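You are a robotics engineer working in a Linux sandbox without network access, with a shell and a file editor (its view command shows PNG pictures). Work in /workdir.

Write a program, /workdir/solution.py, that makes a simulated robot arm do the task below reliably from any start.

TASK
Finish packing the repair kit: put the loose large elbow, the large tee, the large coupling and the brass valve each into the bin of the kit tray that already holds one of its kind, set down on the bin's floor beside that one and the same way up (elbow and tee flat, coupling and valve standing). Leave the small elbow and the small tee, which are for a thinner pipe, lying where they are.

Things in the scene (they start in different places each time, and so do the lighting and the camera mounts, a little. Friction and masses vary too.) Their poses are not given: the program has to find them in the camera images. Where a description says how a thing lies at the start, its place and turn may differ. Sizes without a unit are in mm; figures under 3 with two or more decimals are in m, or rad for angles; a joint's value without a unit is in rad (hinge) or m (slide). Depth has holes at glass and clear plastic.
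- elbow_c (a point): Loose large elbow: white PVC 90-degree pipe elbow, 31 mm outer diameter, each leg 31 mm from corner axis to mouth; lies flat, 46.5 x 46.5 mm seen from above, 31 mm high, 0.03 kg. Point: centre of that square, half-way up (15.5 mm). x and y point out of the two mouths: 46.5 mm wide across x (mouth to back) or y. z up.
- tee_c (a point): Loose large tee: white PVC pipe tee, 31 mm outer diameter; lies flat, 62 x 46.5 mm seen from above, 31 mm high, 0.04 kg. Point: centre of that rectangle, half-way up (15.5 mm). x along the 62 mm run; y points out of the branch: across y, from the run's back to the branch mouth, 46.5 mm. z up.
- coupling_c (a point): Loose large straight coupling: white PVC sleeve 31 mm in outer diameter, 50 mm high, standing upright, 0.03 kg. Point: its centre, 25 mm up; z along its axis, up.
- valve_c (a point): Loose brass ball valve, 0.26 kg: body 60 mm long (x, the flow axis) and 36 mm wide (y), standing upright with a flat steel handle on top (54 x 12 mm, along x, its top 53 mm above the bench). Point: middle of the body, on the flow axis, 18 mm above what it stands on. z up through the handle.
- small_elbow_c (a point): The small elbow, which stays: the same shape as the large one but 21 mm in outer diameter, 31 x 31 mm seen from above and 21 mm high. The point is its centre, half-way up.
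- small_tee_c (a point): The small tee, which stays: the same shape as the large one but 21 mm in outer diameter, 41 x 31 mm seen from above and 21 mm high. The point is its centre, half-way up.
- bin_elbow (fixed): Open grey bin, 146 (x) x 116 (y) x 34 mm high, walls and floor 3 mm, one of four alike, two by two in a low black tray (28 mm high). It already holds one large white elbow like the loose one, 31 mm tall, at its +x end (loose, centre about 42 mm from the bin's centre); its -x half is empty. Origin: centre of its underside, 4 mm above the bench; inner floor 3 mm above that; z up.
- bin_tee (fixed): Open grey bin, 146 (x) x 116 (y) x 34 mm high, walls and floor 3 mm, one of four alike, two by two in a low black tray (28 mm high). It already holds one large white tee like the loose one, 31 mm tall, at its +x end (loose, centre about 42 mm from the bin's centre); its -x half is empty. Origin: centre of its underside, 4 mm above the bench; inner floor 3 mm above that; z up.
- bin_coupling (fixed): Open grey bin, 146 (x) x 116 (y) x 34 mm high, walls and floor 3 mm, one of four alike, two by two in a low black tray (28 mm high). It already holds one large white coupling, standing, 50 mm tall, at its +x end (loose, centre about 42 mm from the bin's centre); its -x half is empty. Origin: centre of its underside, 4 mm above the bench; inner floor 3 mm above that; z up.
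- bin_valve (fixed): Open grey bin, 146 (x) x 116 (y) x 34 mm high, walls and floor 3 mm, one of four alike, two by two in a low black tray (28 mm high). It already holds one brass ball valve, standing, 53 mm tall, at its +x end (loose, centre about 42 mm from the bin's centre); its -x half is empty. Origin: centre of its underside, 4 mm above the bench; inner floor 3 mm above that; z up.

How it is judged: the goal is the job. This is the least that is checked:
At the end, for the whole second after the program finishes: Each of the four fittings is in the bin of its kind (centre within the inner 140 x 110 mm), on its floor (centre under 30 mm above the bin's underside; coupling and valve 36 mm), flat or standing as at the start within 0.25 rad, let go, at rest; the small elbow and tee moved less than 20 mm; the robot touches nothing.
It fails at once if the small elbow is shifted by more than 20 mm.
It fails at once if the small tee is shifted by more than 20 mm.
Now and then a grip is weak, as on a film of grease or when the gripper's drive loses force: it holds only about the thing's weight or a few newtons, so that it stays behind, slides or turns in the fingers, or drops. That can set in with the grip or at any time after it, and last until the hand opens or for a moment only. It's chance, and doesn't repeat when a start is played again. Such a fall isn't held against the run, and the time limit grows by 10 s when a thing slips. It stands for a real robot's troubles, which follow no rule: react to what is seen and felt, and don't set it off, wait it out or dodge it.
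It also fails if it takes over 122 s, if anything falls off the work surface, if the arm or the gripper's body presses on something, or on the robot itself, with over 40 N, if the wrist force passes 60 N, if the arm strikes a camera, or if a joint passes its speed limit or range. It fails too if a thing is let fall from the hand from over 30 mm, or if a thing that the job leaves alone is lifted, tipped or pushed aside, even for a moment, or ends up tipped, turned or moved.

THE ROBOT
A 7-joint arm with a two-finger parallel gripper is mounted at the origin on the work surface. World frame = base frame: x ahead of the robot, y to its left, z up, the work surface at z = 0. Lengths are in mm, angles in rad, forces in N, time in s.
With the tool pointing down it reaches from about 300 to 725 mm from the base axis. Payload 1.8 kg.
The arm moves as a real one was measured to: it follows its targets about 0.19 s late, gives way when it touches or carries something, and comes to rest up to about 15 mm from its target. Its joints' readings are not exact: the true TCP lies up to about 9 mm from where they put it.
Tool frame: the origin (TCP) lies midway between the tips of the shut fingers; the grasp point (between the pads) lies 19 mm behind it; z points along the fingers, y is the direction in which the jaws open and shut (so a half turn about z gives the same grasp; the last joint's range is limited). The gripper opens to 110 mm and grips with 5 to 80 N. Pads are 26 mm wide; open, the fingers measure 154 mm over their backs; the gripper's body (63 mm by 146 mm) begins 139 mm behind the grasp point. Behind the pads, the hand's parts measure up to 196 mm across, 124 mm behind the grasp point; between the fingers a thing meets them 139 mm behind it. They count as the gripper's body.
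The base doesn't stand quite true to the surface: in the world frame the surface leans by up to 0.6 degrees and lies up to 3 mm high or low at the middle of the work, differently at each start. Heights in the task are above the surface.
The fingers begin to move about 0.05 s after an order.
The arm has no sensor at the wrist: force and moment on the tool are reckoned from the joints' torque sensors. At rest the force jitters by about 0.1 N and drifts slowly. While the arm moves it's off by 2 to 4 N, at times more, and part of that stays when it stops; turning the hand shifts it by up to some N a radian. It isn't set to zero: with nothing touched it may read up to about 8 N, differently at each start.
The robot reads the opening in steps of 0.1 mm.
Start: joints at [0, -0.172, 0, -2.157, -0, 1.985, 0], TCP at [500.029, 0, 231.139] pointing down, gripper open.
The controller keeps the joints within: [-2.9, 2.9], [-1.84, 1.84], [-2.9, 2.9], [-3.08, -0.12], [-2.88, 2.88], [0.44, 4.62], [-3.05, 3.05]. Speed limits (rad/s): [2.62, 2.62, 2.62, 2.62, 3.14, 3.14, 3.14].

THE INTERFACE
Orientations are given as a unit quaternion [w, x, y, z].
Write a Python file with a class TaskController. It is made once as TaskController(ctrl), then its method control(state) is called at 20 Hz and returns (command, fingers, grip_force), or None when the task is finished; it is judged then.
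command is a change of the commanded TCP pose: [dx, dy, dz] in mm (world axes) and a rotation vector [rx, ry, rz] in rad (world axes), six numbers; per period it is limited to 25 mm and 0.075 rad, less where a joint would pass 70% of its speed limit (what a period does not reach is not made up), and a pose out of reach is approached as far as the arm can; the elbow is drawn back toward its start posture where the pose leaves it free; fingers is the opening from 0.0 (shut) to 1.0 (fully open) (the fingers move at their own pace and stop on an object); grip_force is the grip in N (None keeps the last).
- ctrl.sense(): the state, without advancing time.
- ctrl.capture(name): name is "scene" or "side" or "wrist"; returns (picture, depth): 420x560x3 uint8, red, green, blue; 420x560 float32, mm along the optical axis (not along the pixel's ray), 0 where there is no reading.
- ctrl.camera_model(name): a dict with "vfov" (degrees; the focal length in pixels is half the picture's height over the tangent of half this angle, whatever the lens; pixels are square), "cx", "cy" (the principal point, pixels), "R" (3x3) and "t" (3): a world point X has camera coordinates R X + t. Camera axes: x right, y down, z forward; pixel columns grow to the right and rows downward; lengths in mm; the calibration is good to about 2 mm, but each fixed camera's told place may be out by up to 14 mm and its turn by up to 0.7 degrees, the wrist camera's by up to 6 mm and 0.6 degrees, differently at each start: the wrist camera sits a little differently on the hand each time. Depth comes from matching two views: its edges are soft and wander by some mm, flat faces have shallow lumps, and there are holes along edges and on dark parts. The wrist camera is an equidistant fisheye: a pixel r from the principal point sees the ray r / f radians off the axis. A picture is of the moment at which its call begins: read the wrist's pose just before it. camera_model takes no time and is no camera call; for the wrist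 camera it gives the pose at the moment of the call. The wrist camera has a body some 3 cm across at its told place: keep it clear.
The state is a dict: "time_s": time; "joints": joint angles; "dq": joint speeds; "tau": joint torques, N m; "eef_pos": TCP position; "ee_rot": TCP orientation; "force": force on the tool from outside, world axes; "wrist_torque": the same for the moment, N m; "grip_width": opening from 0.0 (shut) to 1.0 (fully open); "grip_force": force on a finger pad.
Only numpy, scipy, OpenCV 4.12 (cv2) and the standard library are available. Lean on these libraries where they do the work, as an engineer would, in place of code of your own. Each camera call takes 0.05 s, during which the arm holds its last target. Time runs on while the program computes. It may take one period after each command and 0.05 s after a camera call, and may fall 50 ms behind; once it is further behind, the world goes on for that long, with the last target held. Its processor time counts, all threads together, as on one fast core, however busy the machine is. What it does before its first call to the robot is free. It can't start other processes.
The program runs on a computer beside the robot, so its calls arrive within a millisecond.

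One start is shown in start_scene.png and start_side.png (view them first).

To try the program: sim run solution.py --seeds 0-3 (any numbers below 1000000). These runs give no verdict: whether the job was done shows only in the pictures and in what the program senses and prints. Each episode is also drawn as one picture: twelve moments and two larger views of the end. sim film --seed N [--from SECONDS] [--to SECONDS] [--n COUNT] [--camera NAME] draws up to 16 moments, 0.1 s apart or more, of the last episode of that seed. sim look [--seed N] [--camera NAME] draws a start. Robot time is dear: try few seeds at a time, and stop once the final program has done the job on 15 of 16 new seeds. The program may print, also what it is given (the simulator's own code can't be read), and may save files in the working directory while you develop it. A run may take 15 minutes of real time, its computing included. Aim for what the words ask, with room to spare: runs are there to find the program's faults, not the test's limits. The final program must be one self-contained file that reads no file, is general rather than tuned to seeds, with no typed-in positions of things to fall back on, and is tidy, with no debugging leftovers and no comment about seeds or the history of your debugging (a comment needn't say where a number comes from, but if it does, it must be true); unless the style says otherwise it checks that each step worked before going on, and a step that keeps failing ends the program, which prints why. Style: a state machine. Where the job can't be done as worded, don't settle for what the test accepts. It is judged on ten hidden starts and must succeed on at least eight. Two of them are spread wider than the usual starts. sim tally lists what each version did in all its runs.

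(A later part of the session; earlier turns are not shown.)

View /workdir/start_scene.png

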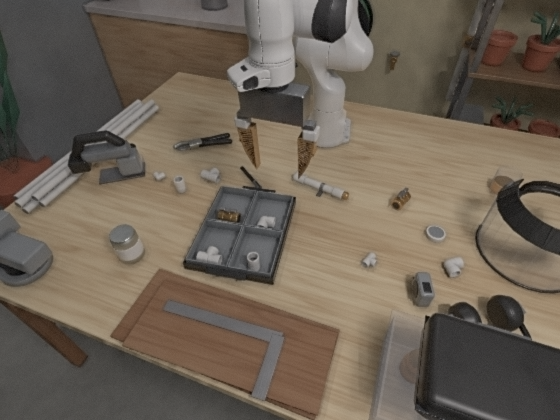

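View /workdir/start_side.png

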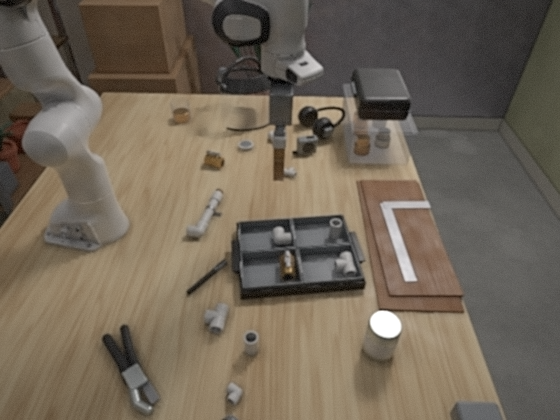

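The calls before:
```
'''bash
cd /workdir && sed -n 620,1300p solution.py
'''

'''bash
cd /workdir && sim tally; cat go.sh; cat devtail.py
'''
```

```text
        return np.concatenate([position, angles])

    @property
    def width(self):
        return self.state["grip_width"] * MAX_OPENING

    @property
    def force(self):
        return np.median(self.forces, 0)

    def friction_lead(self, rates):
        """The offset of the command at which the joints start to move the pose at these rates."""
        flange, tcp = jacobians(self.state["joints"])
        to_twist = np.eye(6) / 1000
        to_twist[3:, 3:] = np.column_stack([(0, 0, 1), rot_z(self.pose[3])[:, 1], hand_rotation(*self.pose[3:])[:, 0]])
        inverse = np.linalg.pinv(tcp, rcond=0.01)
        elbow_drift = (np.eye(7) - inverse @ tcp) @ self.state["dq"]
        torque = 0.95 * self.FRICTION * np.tanh((inverse @ to_twist @ rates + elbow_drift) / 0.025)
        stiffness = self.JOINT_STIFFNESS + flange.T @ self.FLANGE_STIFFNESS @ flange
        return np.linalg.solve(to_twist, tcp @ np.linalg.solve(stiffness, torque))

    def tick(self, pose=None, correct=True):
        """The command for one period."""
        if pose is not None:
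            self.pose = np.array(pose, float)
        target = np.append(self.pose, 0.0)
        error = (self.LAG @ np.array(self.recent) - self.measured()) * correct
        self.trim += self.TRIM_GAIN * np.clip(error, -self.TRIM_LIMIT, self.TRIM_LIMIT)
        self.lead += 0.85 * (self.friction_lead((target - self.recent[0]) / PERIOD + 3.5 * error) - self.lead)
        self.recent.appendleft(target)
        step = target + self.lead + self.trim + 0.45 * error - self.command
        step *= min(1.0, 24.0 / max(np.linalg.norm(step[:3]), 1e-9), 0.07 / max(np.linalg.norm(step[3:]), 1e-9))
        before, self.command = self.command, self.command + step
        turn = Rotation.from_euler("ZYX", self.command[3:]) * Rotation.from_euler("ZYX", before[3:]).inv()
        return [*step[:3], *turn.as_rotvec()], self.opening / MAX_OPENING, self.grip_force

    def wait(self, seconds, correct=True):
        for _ in range(round(seconds / PERIOD)):
            yield self.tick(correct=correct)

    def follow(self, path, speed, abort=None):
        """Glide along a row of poses, unless `abort()` cuts it short."""
        steps = np.diff(path, axis=0)
        seconds = np.maximum(np.linalg.norm(steps[:, :3], axis=1) / speed, np.linalg.norm(steps[:, 3:], axis=1) / TURN_SPEED)
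        clock = np.concatenate([[0.0], np.cumsum(seconds + 1e-9)])
        duration = max(1.5 * clock[-1], np.sqrt(clock[-1] * speed / 150))
        for u in np.linspace(0, 1, max(int(duration / PERIOD), 2) + 1)[1:]:
            if abort and abort():
                return
            yield self.tick([np.interp(u * u * (3 - 2 * u) * clock[-1], clock, column) for column in path.T])

    def move(self, goal, speed):
        yield from self.follow(np.array([self.pose, goal], float), speed)

    def settle(self, tolerance, timeout=1.5, abort=None):
        """Wait for the hand to come to rest at its pose. Returns whether it is near it."""
        for _ in range(round(timeout / PERIOD)):
            if abort and abort():
                return False
            before = self.measured()
            yield self.tick()
            error, motion = self.measured()[:5] - self.pose, self.measured() - before
            if (np.linalg.norm(error[:3]) < tolerance and np.abs(error[3:]).max() < 0.04
                    and np.linalg.norm(motion[:3]) < 0.3 * tolerance and np.abs(motion[3:]).max() < 0.004):
                return True
        return np.linalg.norm(error[:3]) < tolerance + 6

    def at_height(self, z):
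        return np.array([*self.pose[:2], z, *self.pose[3:]])

    def rise(self, z, speed, abort=None):
        """Go straight up, starting gently so that the hand does not stray sideways."""
        pace = 10.0
        while self.pose[2] < z and not (abort and abort()):
            pace = min(pace + max(12.0, 0.2 * pace), speed, 30 + 6 * (z - self.pose[2]))
            yield self.tick(self.at_height(min(self.pose[2] + pace * PERIOD, z)))

    def lower(self, z, slow_from, force_limit, abort=None):
        """Go straight down to z, slowly at the end, or until the hand meets something."""
        readings, trims = [self.force[2]], deque([self.trim.copy()], 8)
        pace, overdue = 10.0, 0
        while not (abort and abort()) and (self.pose[2] > z or self.measured()[2] > z + 1.0):
            force = self.force[2]
            limit = force_limit if pace < 30 else max(force_limit, 6.0)     # the reading is noisier at speed
            overdue += self.pose[2] <= z
            if force - np.median(readings[-16:]) > limit or force - readings[0] > limit + 4 or overdue > 10:
                self.trim = trims[0]
                self.recent.extend([np.append(self.at_height(self.measured()[2]), 0.0)] * len(self.LAG))
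                yield self.tick(self.recent[0][:5], correct=False)
                return
            readings.append(force)
            trims.append(self.trim.copy())
            pace = min(pace + 12, 90, 22 + 4 * max(self.pose[2] - slow_from, 0))
            yield self.tick(self.at_height(max(self.pose[2] - pace * PERIOD, z)))

    def set_fingers(self, opening, speed):
        """Move the fingers gently while the arm holds still."""
        start = self.width
        for self.opening in np.linspace(start, opening, int(abs(opening - start) / speed / PERIOD) + 2)[1:]:
            yield self.tick(correct=False)


# -------------------------------------------------------------------------------------- planning

def hand_rotation(yaw, pitch):
    return Rotation.from_euler("ZY", [yaw, pitch]).as_matrix() @ TOOL_DOWN


def outline_table():
    """Points on the fingers, the gap between them, the gripper's body and the wrist.

    Each row is x, y, z with the fingers shut, and how far y moves per mm that they open.
    """
    rows = [(x, 0, 0, share) for x in (-PAD_HALF_WIDTH, 0, PAD_HALF_WIDTH) for share in np.linspace(-0.5, 0.5, 9)]
    for behind in (0, 7, 14, 21, 28, 35, 43, 52, 65, 80, 100, 120, 143):
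        thickness = np.interp(behind, *FINGER_TAPER)
        section = [(x, thickness) for x in np.linspace(-1, 1, 5) * PAD_HALF_WIDTH]
        section += [(x, y) for x in (-PAD_HALF_WIDTH, PAD_HALF_WIDTH) for y in (0, thickness / 2)]
        rows += [(x, side * y, -behind, side / 2) for x, y in section for side in (-1, 1)]
    rows += [(x, y, -155, 0) for x in (-35, 0, 35) for y in np.linspace(-78, 78, 9)]
    rows += [(x, y, z, 0) for x in (-60, 0, 90) for y in (-50, 0, 50) for z in (-205, -280, -350)]
    return np.array(rows, float)


HAND_OUTLINE = outline_table()


def hand_outline(opening):
    return HAND_OUTLINE[:, :3] + np.outer(HAND_OUTLINE[:, 3], (0, opening, 0))


def reachable(position, yaw, pitch):
    """Whether the wrist stays in the arm's comfortable range for this hand pose."""
    wrist = position - WRIST_TO_TCP * hand_rotation(yaw, pitch)[:, 2]
    radius = np.linalg.norm(wrist[:2])
    return radius > 245 and np.hypot(radius - 70, wrist[2] - 333) < 690 and abs(yaw - azimuth(position)) < 2.3


def yaw_near(yaw, position):
    return azimuth(position) + wrap(yaw - azimuth(position))


def righting_turn(up, yaw):
    """The change of pitch that brings the axis `up` as near to vertical as it can get."""
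    return -np.arctan2(up @ rot_z(yaw)[:, 0], up[2])


def jaw_options(part):
    """(yaw of the hand, width between the jaws, slope of the gripped axis) for each way to grip."""
    if part.kind != "coupling":
        axes = [(part.rotation[:, axis], width) for axis, width in part.shape.grips]
    elif part.lean < UPRIGHT:
        axes = [(rot_z(angle)[:, 0], 31.0) for angle in np.arange(12) * np.pi / 12]
    else:
        axes = [(np.cross(part.up, (0, 0, 1)), 31.0)]
    return [(yaw_near(azimuth(axis) + quarter, part.centre), width, abs(axis[2]))
            for axis, width in axes if abs(axis[2]) < 0.75 for quarter in (-np.pi / 2, np.pi / 2)]


def square_grips(part, floor):
    """(pose, width, cost) of grips across the middle; slanted so that a fallen fitting can be righted."""
    for yaw, width, slope in jaw_options(part):
        turns = [righting_turn(part.up, yaw) if part.lean > UPRIGHT else 0.0]
        if part.kind != "valve" and abs(turns[0]) > 1.1:
            turns.append(righting_turn(-part.up, yaw))
        for turn in turns:
            for pitch in -np.sign(turn) * np.array([0.0, 0.3, 0.62, 0.78, 0.92]) if turn else [0.0]:
                final_pitch = pitch + turn
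                cost = 25 * slope + 11 * (width > WIDE_GRIP) + 3 * pitch ** 2
                if abs(final_pitch) > MAX_PITCH:
                    final_pitch, cost = pitch, cost + 22
                depth = min((height - TIP_CLEARANCE - PAD_HALF_WIDTH * abs(np.sin(angle))) / np.cos(angle)
                            for height, angle in ((part.centre[2] - floor, pitch), (part.shape.rest_height, final_pitch)))
                position = part.centre + np.clip(depth, 2.0, 15.0) * hand_rotation(yaw, pitch)[:, 2]
                yield np.array([*position, yaw, pitch]), width, cost + 3 * final_pitch ** 2


def pinches(part, floor):
    """(pose, width, cost) of upright grips wherever two faces oppose, for a fitting that lies wedged."""
    skin = part.skin() - (*part.centre[:2], 0)
    normals = part.shape.distance(part.shape.skin)[1] @ part.rotation.T
    level_axes = sorted(part.rotation.T, key=lambda axis: abs(axis[2]))[:2]
    for yaw in (azimuth(axis) + quarter * np.pi / 2 for axis in level_axes for quarter in range(4)):
        x, y, z = (skin @ rot_z(yaw)).T
        facing = normals @ rot_z(yaw)[:, 1]
        for tip in np.linspace(floor + TIP_CLEARANCE, z.max() - 15, 4):
            for offset in np.linspace(-32, 32, 9):
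                swept = (np.abs(x - offset) < PAD_HALF_WIDTH + 2) & (z > tip - 2)
                if swept.sum() < 25:
                    continue
                low, high = y[swept].min(), y[swept].max()
                left, right = swept & (y < low + 1.5), swept & (y > high - 1.5)
                mismatch = np.hypot(x[left].mean() - x[right].mean(), z[left].mean() - z[right].mean())
                if (min(-facing[left].mean(), facing[right].mean()) > 0.7 and mismatch < 12 and high - low > 25
                        and min(z[left].mean(), z[right].mean()) > tip + 2):
                    xy = part.centre[:2] + rot_z(yaw)[:2, :2] @ (offset, (low + high) / 2)
                    yield np.array([*xy, tip, yaw_near(yaw, xy), 0.0]), high - low, 24 + 0.2 * abs(offset) + 0.3 * mismatch


def plan_grasp(part, obstacles, support, current_yaw):
    """The grasp that best combines room for the fingers with little turning of the hand."""
    floor = max(support, min(part.skin()[:, 2].min() - 3, support + 10))
    found = []
    for grips in (square_grips, pinches):
        options = [(pose, width, play, cost + 1.5 * abs(pose[3] - current_yaw) + (pose[3] - azimuth(pose)) ** 2)
                   for pose, width, cost in grips(part, floor) if reachable(pose[:3], *pose[3:])
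                   for play in (4.0, 6.0, 9.0, 12.0)]
        if options:
            bodies = [hand_outline(width + 2 * play) @ hand_rotation(*pose[3:]).T + pose[:3] for pose, width, play, _ in options]
            found += [Grasp(pose, width, width + 2 * play, gap, 3.5 * min(gap, play + 2, 10) + 0.3 * (min(gap, 20) + play) - cost)
                      for (pose, width, play, cost), gap in zip(options, obstacles.clearance(np.array(bodies), floor)) if gap > 1]
        if found and best_scored(found).gap > 4.5:
            break
    return best_scored(found) if found else None


def plan_placing(held, width, spots, yaws, pitch, obstacles, floor, current_yaw):
    """The best hand pose for setting the held fitting down on one of the (xy, cost) spots."""
    body = np.concatenate([hand_outline(width + 2 * RELEASE_PLAY), held.skin()[:200]])
    options, bodies = [], []
    for yaw in yaws:
        rotation = hand_rotation(yaw, pitch)
        turned, centre = body @ rotation.T, rotation @ held.centre
        height = floor - min((held.skin() @ rotation[2]).min(), turned[:, 2].min())
        for xy, cost in spots:
            position = np.array([*(xy - centre[:2]), height])
            heading = yaw_near(yaw, position)
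            if reachable(position, heading, pitch):
                cost += 1.5 * abs(heading - current_yaw) + abs(heading - azimuth(position)) ** 2
                options.append((np.array([*position, heading, pitch]), cost))
                bodies.append(turned + position)
    if not options:
        return None
    gaps = obstacles.clearance(np.array(bodies), floor)
    return best_scored(Placing(pose, floor, gap, 2 * min(gap, 8) + min(gap, 16) - cost)
                       for (pose, cost), gap in zip(options, gaps))


def plan_route(start, goal, obstacles, radius, slanted=False):
    """A curve of hand poses that passes over as little as it can, and the height to clear along it."""
    needed = np.maximum(obstacles.grown(radius).heights, obstacles.grown(105).heights - 70)
    if slanted:
        needed = np.maximum(needed, obstacles.grown(240).heights - 50)
    s = np.linspace(0, 1, 80)[:, None]
    straight = start + s * (goal - start)
    across = (goal - start)[[1, 0]] * (-1, 1)
    bends = np.array([(first, second) for first in np.linspace(-0.45, 0.45, 7) for second in np.linspace(-0.45, 0.45, 7)])
    curves = straight[:, :2] + (bends @ np.hstack([3 * s * (1 - s) ** 2, 3 * s * s * (1 - s)]).T)[..., None] * across
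    heights = needed[obstacles.cells(curves)]
    steps = np.linalg.norm(np.diff(curves, axis=1), axis=2)
    reach = np.linalg.norm(curves, axis=2)
    ends = reach[0, [0, -1]]
    overreach = np.maximum(reach.max(1) - max(ends.max(), 660), 0) + np.maximum(min(ends.min(), 330) - reach.min(1), 0)
    toll = 1 + 0.5 * (heights > 14) + 1.5 * (heights > BIN_RIM + 4)
    best = ((steps * toll[:, 1:]).sum(1) + 4 * heights.max(1) + 100 * overreach).argmin()
    straight[:, :2] = curves[best]
    return straight, heights[best]


def ramp_over(path, heights):
    """A smooth height profile that stays above the given heights along the path."""
    along = np.concatenate([[0.0], np.cumsum(np.linalg.norm(np.diff(path[:, :2], axis=0), axis=1))])
    apart = np.abs(along - along[:, None])
    ramps = (heights - 0.5 * np.maximum(apart - 20, 0)).max(1)
    weights = np.maximum(20 - apart, 0)
    return weights @ ramps / weights.sum(1)


# --------------------------------------------------------------------------------- state machine

class TaskController:
    """Each state is a generator method that yields commands and returns the next state."""

    def __init__(self, ctrl):
        self.arm = Arm(ctrl.sense())
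        self.camera = WristCamera(ctrl)
        self.map = HeightMap()
        self.clutter = None         # the things outside the tray that stay where they are
        self.bench_z = 0.0          # the bench in the arm's coordinates, near the hand
        self.bench_seen = []        # (x, y, bench_z) of every view
< truncated lines 281-390 >
...asured()[2] > pose[2] + 5:
            self.report("the fingers did not get down around it")
            yield from arm.rise(hover_z, CARRY_SPEED)
            return self.approach
        yield from arm.set_fingers(self.grip.width - SQUEEZE, 60)
        yield from arm.wait(0.2, correct=False)
        if abs(arm.width - self.grip.width) > 8:
            self.report(f"the fingers closed to {arm.width:.0f} mm, not {self.grip.width:.0f} mm")
            yield from arm.set_fingers(self.grip.opening, 80)
            yield from arm.rise(hover_z, CARRY_SPEED)
            return self.approach
        tool = tool_rotation(arm.state)
        centre = (part.centre + (0, 0, self.bench_z) - arm.measured()[:3]) @ tool * (1, 0, 1)
        self.held, self.held_width = Part(self.kind, tool.T @ part.rotation, centre, part.score), arm.width
        self.weak_grip = self.reviewed = False
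        self.map.erase(part, 10)
        yield from arm.rise(pose[2] + LIFT, 120, abort=self.grip_changed)
        yield from arm.wait(0.2)
        return (yield from self.check_grip(self.carry, self.set_aside))

    def carry(self):
        """Take the fitting to its bin, or to a free place if it has to be gripped anew first."""
        self.placing = self.plan_in_bin() or self.plan_on_bench()
        if not (yield from self.convey(self.placing)):
            return (yield from self.check_grip(self.carry, self.set_aside))
        return (yield from self.check_grip(self.aim, self.aim))

    def set_aside(self):
        """Put a fitting that is slipping down at the nearest place, to take hold of it anew."""
        self.placing = self.plan_right_here()
        if self.placing:
            return self.set_down
        self.placing = min(filter(None, (self.plan_in_bin(), self.plan_on_bench())),
                           key=lambda placing: np.linalg.norm(placing.pose[:2] - self.arm.pose[:2]))
        if not (yield from self.convey(self.placing)):
            return (yield from self.check_grip(self.set_aside, self.set_aside))
        return (yield from self.check_grip(self.aim, self.aim))

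    def aim(self):
        """Correct the place by what is seen from right above it."""
        self.placing = self.plan_in_bin() if self.placing.floor else self.plan_right_here() or self.placing
        if not self.placing:
            self.count_attempt()
            return self.set_aside
        pose = self.placing.pose
        yield from self.arm.move([*pose[:2], self.arm.pose[2], *pose[3:]], CARRY_SPEED)
        yield from self.arm.settle(2.0)
        return self.set_down

    def set_down(self):
        """Lower the fitting until it is felt to stand, let go and back out."""
        arm = self.arm
        pose = self.on_bench(self.placing.pose)
        yield from arm.lower(pose[2] - 7, pose[2] + 6, 3.5, abort=self.grip_lost)
        height = arm.measured()[2] - pose[2]
        if self.grip_lost() and height > 8:
            return (yield from self.check_grip(self.set_aside, self.set_aside))
        if height > 20:
            self.report(f"met something {height:.0f} mm above where it should stand")
            self.count_attempt()
            yield from arm.rise(arm.pose[2] + 15, CARRY_SPEED)
            yield from arm.wait(0.3)
            return (yield from self.check_grip(self.aim, self.aim))
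        tool = tool_rotation(arm.state)
        centre = tool @ self.held.centre + arm.measured()[:3] - (0, 0, self.bench_z)
        self.parts[self.kind] = Part(self.kind, tool @ self.held.rotation, centre, self.held.score)
        yield from arm.wait(0.1, correct=False)
        yield from arm.set_fingers(max(self.held_width, arm.width) + 2 * RELEASE_PLAY, 60)
        yield from arm.wait(0.15, correct=False)
        self.held = None
        yield from arm.rise(self.bench_z + HOVER_HEIGHT, CARRY_SPEED)
        return self.inspect

    def inspect(self):
        """See whether the fitting stands in its bin."""
        xy = self.parts[self.kind].centre[:2]
        yield from self.travel(xy, self.arm.pose[3], HOVER_HEIGHT)
        if not self.locate(self.look(), xy, 70):
            self.report("not where it was set down")
            return self.search
        return self.judge()

    def search(self):
        """Look for a fitting that got away: around the hand first, then all over the bench."""
        self.held = None
        self.map.erase(self.parts[self.kind], 10)
        yield from self.arm.set_fingers(min(self.arm.width + 14, MAX_OPENING), 80)
        yield from self.arm.rise(self.bench_z + HOVER_HEIGHT + 20, CARRY_SPEED)
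        here = self.arm.pose[:2]
        for radius, yaw, height in ((-40, 0.0, 190), (-110, 0.3, 230)):
            xy = here * np.clip(np.linalg.norm(here) + radius, 320, 620) / np.linalg.norm(here)
            yield from self.travel(xy, azimuth(xy) + yaw, height)
            if self.locate(self.look(), here, 350):
                return self.judge()
        for position in sorted(SURVEY_POSITIONS, key=lambda xy: np.linalg.norm(xy - here)):
            yield from self.travel(np.array(position), 0.0, SURVEY_HEIGHT)
            if self.locate(self.look(), self.arm.pose[:2], 480):
                return self.judge()
        raise Failure(f"the {self.kind} was lost and not found again")

    def review(self):
        """Look over the whole tray; a fitting that does not show as packed is taken up again."""
        xy = self.tray.centre * (1 - 85 / np.linalg.norm(self.tray.centre))
        yield from self.travel(xy, azimuth(xy), 220)
        view = self.look()
        for self.kind in KINDS:
            if not (self.locate(view, self.parts[self.kind].centre[:2], 45) and self.is_packed(self.kind)):
                self.report("needs a closer look")
                self.packed.remove(self.kind)
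        self.reviewed = True
        return self.select

    # Checks

    def count_attempt(self):
        self.attempts[self.kind] += 1
        if self.attempts[self.kind] > MAX_ATTEMPTS:
            raise Failure(f"the {self.kind} is still not packed after {MAX_ATTEMPTS} attempts")

    def look(self):
        self.view = view = View(self.camera, self.tray, self.held)
        self.bench_z, self.tray = view.bench_z, view.tray
        self.bench_seen.append((*view.tcp[:2], view.bench_z))
        self.map.add_view(view)
        return view

    def bench_along(self, path):
        """The bench's z below each pose of a path, going by its slope between the views so far."""
        seen = np.array(self.bench_seen) - np.mean(self.bench_seen, 0)
        slope = np.linalg.lstsq(seen[:, :2], seen[:, 2], rcond=0.1)[0]
        return self.bench_z + (path[:, :2] - self.view.tcp[:2]) @ slope

    def locate(self, view, near, radius):
        """Find the current fitting, in whatever pose, among what is not known to be something else."""
        found = []
        others = self.placed_twins() + [part for kind, part in self.parts.items() if kind != self.kind]
        for points in view.blobs(self.kind == "valve", near, radius):
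            unknown = points[:, 2] > self.clutter.at(points[:, :2]) + 5
            for other in others:
                unknown &= (np.linalg.norm(points - other.centre, axis=1) > 50) | (other.distance(points) > 6)
            if unknown.sum() < 50:
                continue
            part = view.fit(self.kind, points[unknown])
            if part.score < 0.9:
                fallen = view.fit(self.kind, points[unknown], any_pose=True)
                part = fallen if fallen.score > part.score + 0.07 else part
            place_taken = (self.clutter.at(part.centre[:2]) > part.centre[2] + 3
                           or any(np.linalg.norm(other.centre - part.centre) < 22 for other in others))
            if part.score > FAIR_FIT and np.linalg.norm(part.centre[:2] - near) < radius and not place_taken and view.shows(part):
                found.append(part)
        if found:
            self.parts[self.kind] = best_scored(found)
        return bool(found)

    def placed_twins(self):
        return [twin.moved(self.tray.yaw, self.tray.centre) for twin in self.twins.values()]

    def bin_for(self, kind):
        return tuple(np.where(self.twins[kind].centre[:2] > 0, 1, -1).tolist())

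    def is_packed(self, kind):
        part = self.parts[kind]
        return (self.tray.bin_of(part.centre[:2]) == self.bin_for(kind)
                and part.lean < 0.2 and part.centre[2] < BIN_FLOOR + part.shape.rest_height + 5)

    def judge(self):
        """The next state, now that the current fitting has been seen lying free."""
        if not self.is_packed(self.kind):
            self.report(f"not packed yet, leaning {self.parts[self.kind].lean:.2f} rad")
            return self.approach
        self.report("packed")
        self.packed.add(self.kind)
        return self.select

    def grip_lost(self):
        return self.arm.width < max(self.held_width - 5, self.arm.opening + 1.5)

    def grip_changed(self):
        """Whether the fitting is getting away, or the grip has newly gone weak."""
        return self.grip_lost() or (not self.weak_grip and self.arm.state["grip_force"] < GRIP_FORCE / 3)

    def check_grip(self, if_firm, if_slipping):
        """The next state, according to how the fitting now sits between the fingers."""
        for _ in range(10):
            before = self.arm.width
            yield self.arm.tick()
            if abs(self.arm.width - before) < 0.5:
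                break
        width, force = self.arm.width, self.arm.state["grip_force"]
        if width < self.arm.opening + 1.5:
            self.report("slipped out of the fingers")
            return self.search
        held = self.look().held_part(self.held) or self.held
        shift = np.linalg.norm(held.centre - self.held.centre)
        turn = Rotation.from_matrix(held.rotation @ self.held.rotation.T).magnitude()
        self.weak_grip = force < GRIP_FORCE / 3
        firm = shift < 8 and turn < UPRIGHT and not self.weak_grip and not self.grip_lost()
        self.held, self.held_width = held, width
        if firm:
            return if_firm
        self.report(f"is held with {force:.0f} N, has slid {shift:.0f} mm and turned {turn:.2f} rad")
        return if_slipping

    # Plans

    def on_bench(self, pose):
        return pose + (0, 0, self.bench_z, 0, 0)

    def obstacles(self, handled):
        """Everything that stands around while the given kind of fitting is handled."""
        contents = self.placed_twins() + [self.parts[kind] for kind in self.packed - {handled}]
        obstacles = HeightMap(self.map.heights)
        obstacles.redraw_tray(self.view, contents)
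        return obstacles

    def plan_grip(self, kind, yaw=None):
        part = self.parts[kind]
        obstacles = self.obstacles(kind)
        obstacles.erase(part, 6)
        obstacles.draw(self.tray.rim_points())
        support = BIN_FLOOR if self.tray.covers(part.centre[:2]) else 0.0
        return plan_grasp(part, obstacles, support, self.arm.pose[3] if yaw is None else yaw)

    def righting_pitch(self):
        """The hand's pitch at which the held fitting is the right way up."""
        if abs(self.held.up[1]) > 0.7:      # it leans toward a finger, which no pitch can mend
            return self.arm.pose[4]
        up = self.held._replace(rotation=hand_rotation(0.0, self.arm.pose[4]) @ self.held.rotation).up
        pitch = self.arm.pose[4] + righting_turn(up, 0.0)
        if self.kind != "valve":
            pitch = wrap(pitch, np.pi)
        return 0.0 if abs(pitch) < 0.12 else pitch

    def plan_in_bin(self):
        """A place in the empty half of the fitting's bin, or None if it cannot be set down there."""
        pitch = self.righting_pitch()
        if abs(pitch) > MAX_PITCH + 0.1 or abs(self.held.up[1]) > np.sin(UPRIGHT):
            return None
        middle = self.tray.bin_centre(self.bin_for(self.kind))
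        away = np.sign(middle[0] - self.twins[self.kind].centre[0])
        spots = [(self.tray.to_world(middle + (away * x, y)), 0.1 * np.hypot(x - 25, y))
                 for x in range(10, 41, 5) for y in (-24, -12, -4, 0, 4, 12, 24)]
        placing = plan_placing(self.held, self.held_width, spots, self.tray.yaw + np.arange(4) * np.pi / 2, pitch,
                               self.obstacles(self.kind), BIN_FLOOR, self.arm.pose[3])
        return placing if placing and placing.gap > 3.5 else None

    def resting_pitch(self):
        """As righting_pitch, but a fitting that cannot be righted in one go is left on a side."""
        pitch = self.righting_pitch()
        return pitch if abs(pitch) < MAX_PITCH + 0.1 else wrap(pitch, np.pi / 2)

    def plan_right_here(self):
        """The place straight below the hand, or None if it is not free."""
        pose = self.arm.pose
        if abs(self.resting_pitch() - pose[4]) > UPRIGHT:
            return None
        xy = pose[:2] + (hand_rotation(*pose[3:]) @ self.held.centre)[:2]
        placing = plan_placing(self.held, self.held_width, [(xy, 0.0)], [pose[3]], pose[4],
                               self.obstacles(self.kind), self.view.support_height(xy), pose[3])
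        return placing if placing and placing.gap > 3.5 else None

    def plan_on_bench(self):
        """A free place on the bench near the hand."""
        obstacles = self.obstacles(self.kind)
        here = self.arm.pose[:2]
        grid = here + np.stack(np.meshgrid(*[np.arange(-400, 401, 20)] * 2), -1).reshape(-1, 2)
        reach = np.linalg.norm(grid, axis=1)
        grid = grid[(reach > 330) & (reach < 680) & (grid[:, 0] > 250) & self.map.seen[self.map.cells(grid)]]
        grid = grid[obstacles.grown(48).at(grid) < 4.5]
        costs = 0.08 * np.linalg.norm(grid - here, axis=1) + 6 * (obstacles.grown(70).at(grid) > 4.5)
        if self.resting_pitch() != self.righting_pitch():       # it must then be reached at a slant
            costs += 0.2 * np.abs(np.linalg.norm(grid, axis=1) - 510)
        spots = [(grid[i], costs[i]) for i in costs.argsort()[:40]]
        placing = plan_placing(self.held, self.held_width, spots, self.arm.pose[3] + np.arange(8) * np.pi / 4,
                               self.resting_pitch(), obstacles, 0.0, self.arm.pose[3])
        if not placing or placing.gap < 3.5:
            raise Failure(f"there is no free place to set the {self.kind} down")
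        return placing

    # Motions

    def travel(self, xy, yaw, height):
        """Bring the open, empty hand above a point, over everything on the way."""
        arm = self.arm
        path, heights = plan_route(arm.pose, np.array([*xy, 0.0, yaw_near(yaw, xy), 0.0]), self.map, 80, arm.pose[4] != 0)
        safe_z = self.bench_z + heights.max() + 25
        if arm.pose[2] < safe_z - 5:
            yield from arm.move(arm.at_height(safe_z), TRAVEL_SPEED)
        arm.opening = MAX_OPENING
        path[:, 2] = np.maximum(np.linspace(arm.pose[2], self.bench_z + height, len(path)),
                                self.bench_z + ramp_over(path, heights) + 20)
        path[0] = arm.pose
```

```text
version 1, collect.py: 1 runs, on seeds 1; peak wrist force 2 N, highest fall 0 mm, largest shift of a thing to be left alone 0 mm
version 2, collect3.py: 1 runs, on seeds 1; peak wrist force 11 N, highest fall 0 mm, largest shift of a thing to be left alone 0 mm
version 3, collect2.py: 6 runs, on seeds 2-7; peak wrist force 2 N, highest fall 0 mm, largest shift of a thing to be left alone 0 mm
version 4, dev.py: 1 runs, on seeds 1; peak wrist force 9 N, highest fall 0 mm, largest shift of a thing to be left alone 0 mm
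version 5, dev.py: 2 runs, on seeds 1-2; peak wrist force 7 N, highest fall 0 mm, largest shift of a thing to be left alone 0 mm
version 6, dev.py: 4 runs, on seeds 1-4; peak wrist force 8 N, highest fall 0 mm, largest shift of a thing to be left alone 0 mm
version 7, dev.py: 2 runs, on seeds 5-6; peak wrist force 14 N, highest fall 38 mm, largest shift of a thing to be left alone 4 mm
version 8, dev.py: 4 runs, on seeds 7-10; peak wrist force 10 N, highest fall 57 mm, largest shift of a thing to be left alone 5 mm
version 9, dev.py: 4 runs, on seeds 11-14; peak wrist force 8 N, highest fall 0 mm, largest shift of a thing to be left alone 0 mm
version 10, dev.py: 4 runs, on seeds 15-18; peak wrist force 11 N, highest fall 47 mm, largest shift of a thing to be left alone 0 mm
version 11, dev.py: 4 runs, on seeds 19-22; peak wrist force 12 N, highest fall 47 mm, largest shift of a thing to be left alone 0 mm
The program as it stands hasn't run.
cd /workdir; cat solution.py devtail.py $2 > dev.py; sim run dev.py --seeds $1

# ---- development wrapper
import pickle as _pk, os as _os, time as _t
np.set_printoptions(precision=2,suppress=True,linewidth=200)
_Base=TaskController
class _Rec:
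    def __init__(s,c): s.c=c; s.shots=[]
    def sense(s): return s.c.sense()
    def camera_model(s,n): return s.c.camera_model(n)
    def capture(s,n):
        st=s.c.sense(); m=s.c.camera_model(n); im,d=s.c.capture(n); s.shots.append(dict(name=n,st=st,m=m,im=im,d=d)); return im,d
_hp=View.held_part
def _held(s,e):
    r=_hp(s,e)
    if r: print('         held',r.centre-e.centre,'turn %.2f'%Rotation.from_matrix(r.rotation@e.rotation.T).magnitude(),'score %.2f'%r.score,'w %.1f'%s.opening)
    return r
View.held_part=_held
class TaskController(_Base):
    def __init__(s,ctrl):
        s.rec=_Rec(ctrl); s.log=[]; s.sname=''; s.events=[]; super().__init__(s.rec); s.id='%05d'%(int.from_bytes(_os.urandom(3),'big')%100000); print('ID',s.id)
    def run(s):
        state=s.survey
        try:
            while state:
                s.sname=state.__name__
                if s.sname=='grasp': print('%6.1f   grasp'%s.arm.state['time_s'],s.kind,s.grip.pose,'open %.0f gap %.0f'%(s.grip.opening,s.grip.gap),'fit %.2f'%s.parts[s.kind].score)
                state=yield from state()
                if s.sname=='set_down' and s.placing: print('%6.1f   placed'%s.arm.state['time_s'],s.placing.pose,'gap %.0f'%s.placing.gap)
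                if s.sname=='inspect':
                    p=s.parts[s.kind]; l=s.tray.to_local(p.centre[:2]); print('         in bin at',l-np.sign(l)*BIN_PITCH/2,'z %.1f lean %.2f fit %.2f'%(p.centre[2],p.lean,p.score))
        except Failure as f: print('Stopped',s.sname,f)
        except Exception:
            import traceback; print(traceback.format_exc())
    def control(s,st):
        r=super().control(st); s.log.append(dict(st=st,pose=s.arm.pose.copy(),meas=s.arm.measured(),off=s.arm.command-np.append(s.arm.pose,0),state=s.sname,kind=s.kind,held=s.held is not None,bench=s.bench_z,op=s.arm.opening))
        if r is None or (st['time_s']>121 and not s.events):
            s.events.append(1); _pk.dump(dict(shots=[],log=s.log),open('data/r%s.pkl'%s.id,'wb')); [_pk.dump(s.rec.shots[i:i+20],open('data/r%s.%03d.shots'%(s.id,i),'wb')) for i in range(0,len(s.rec.shots),20)]
        return r
```

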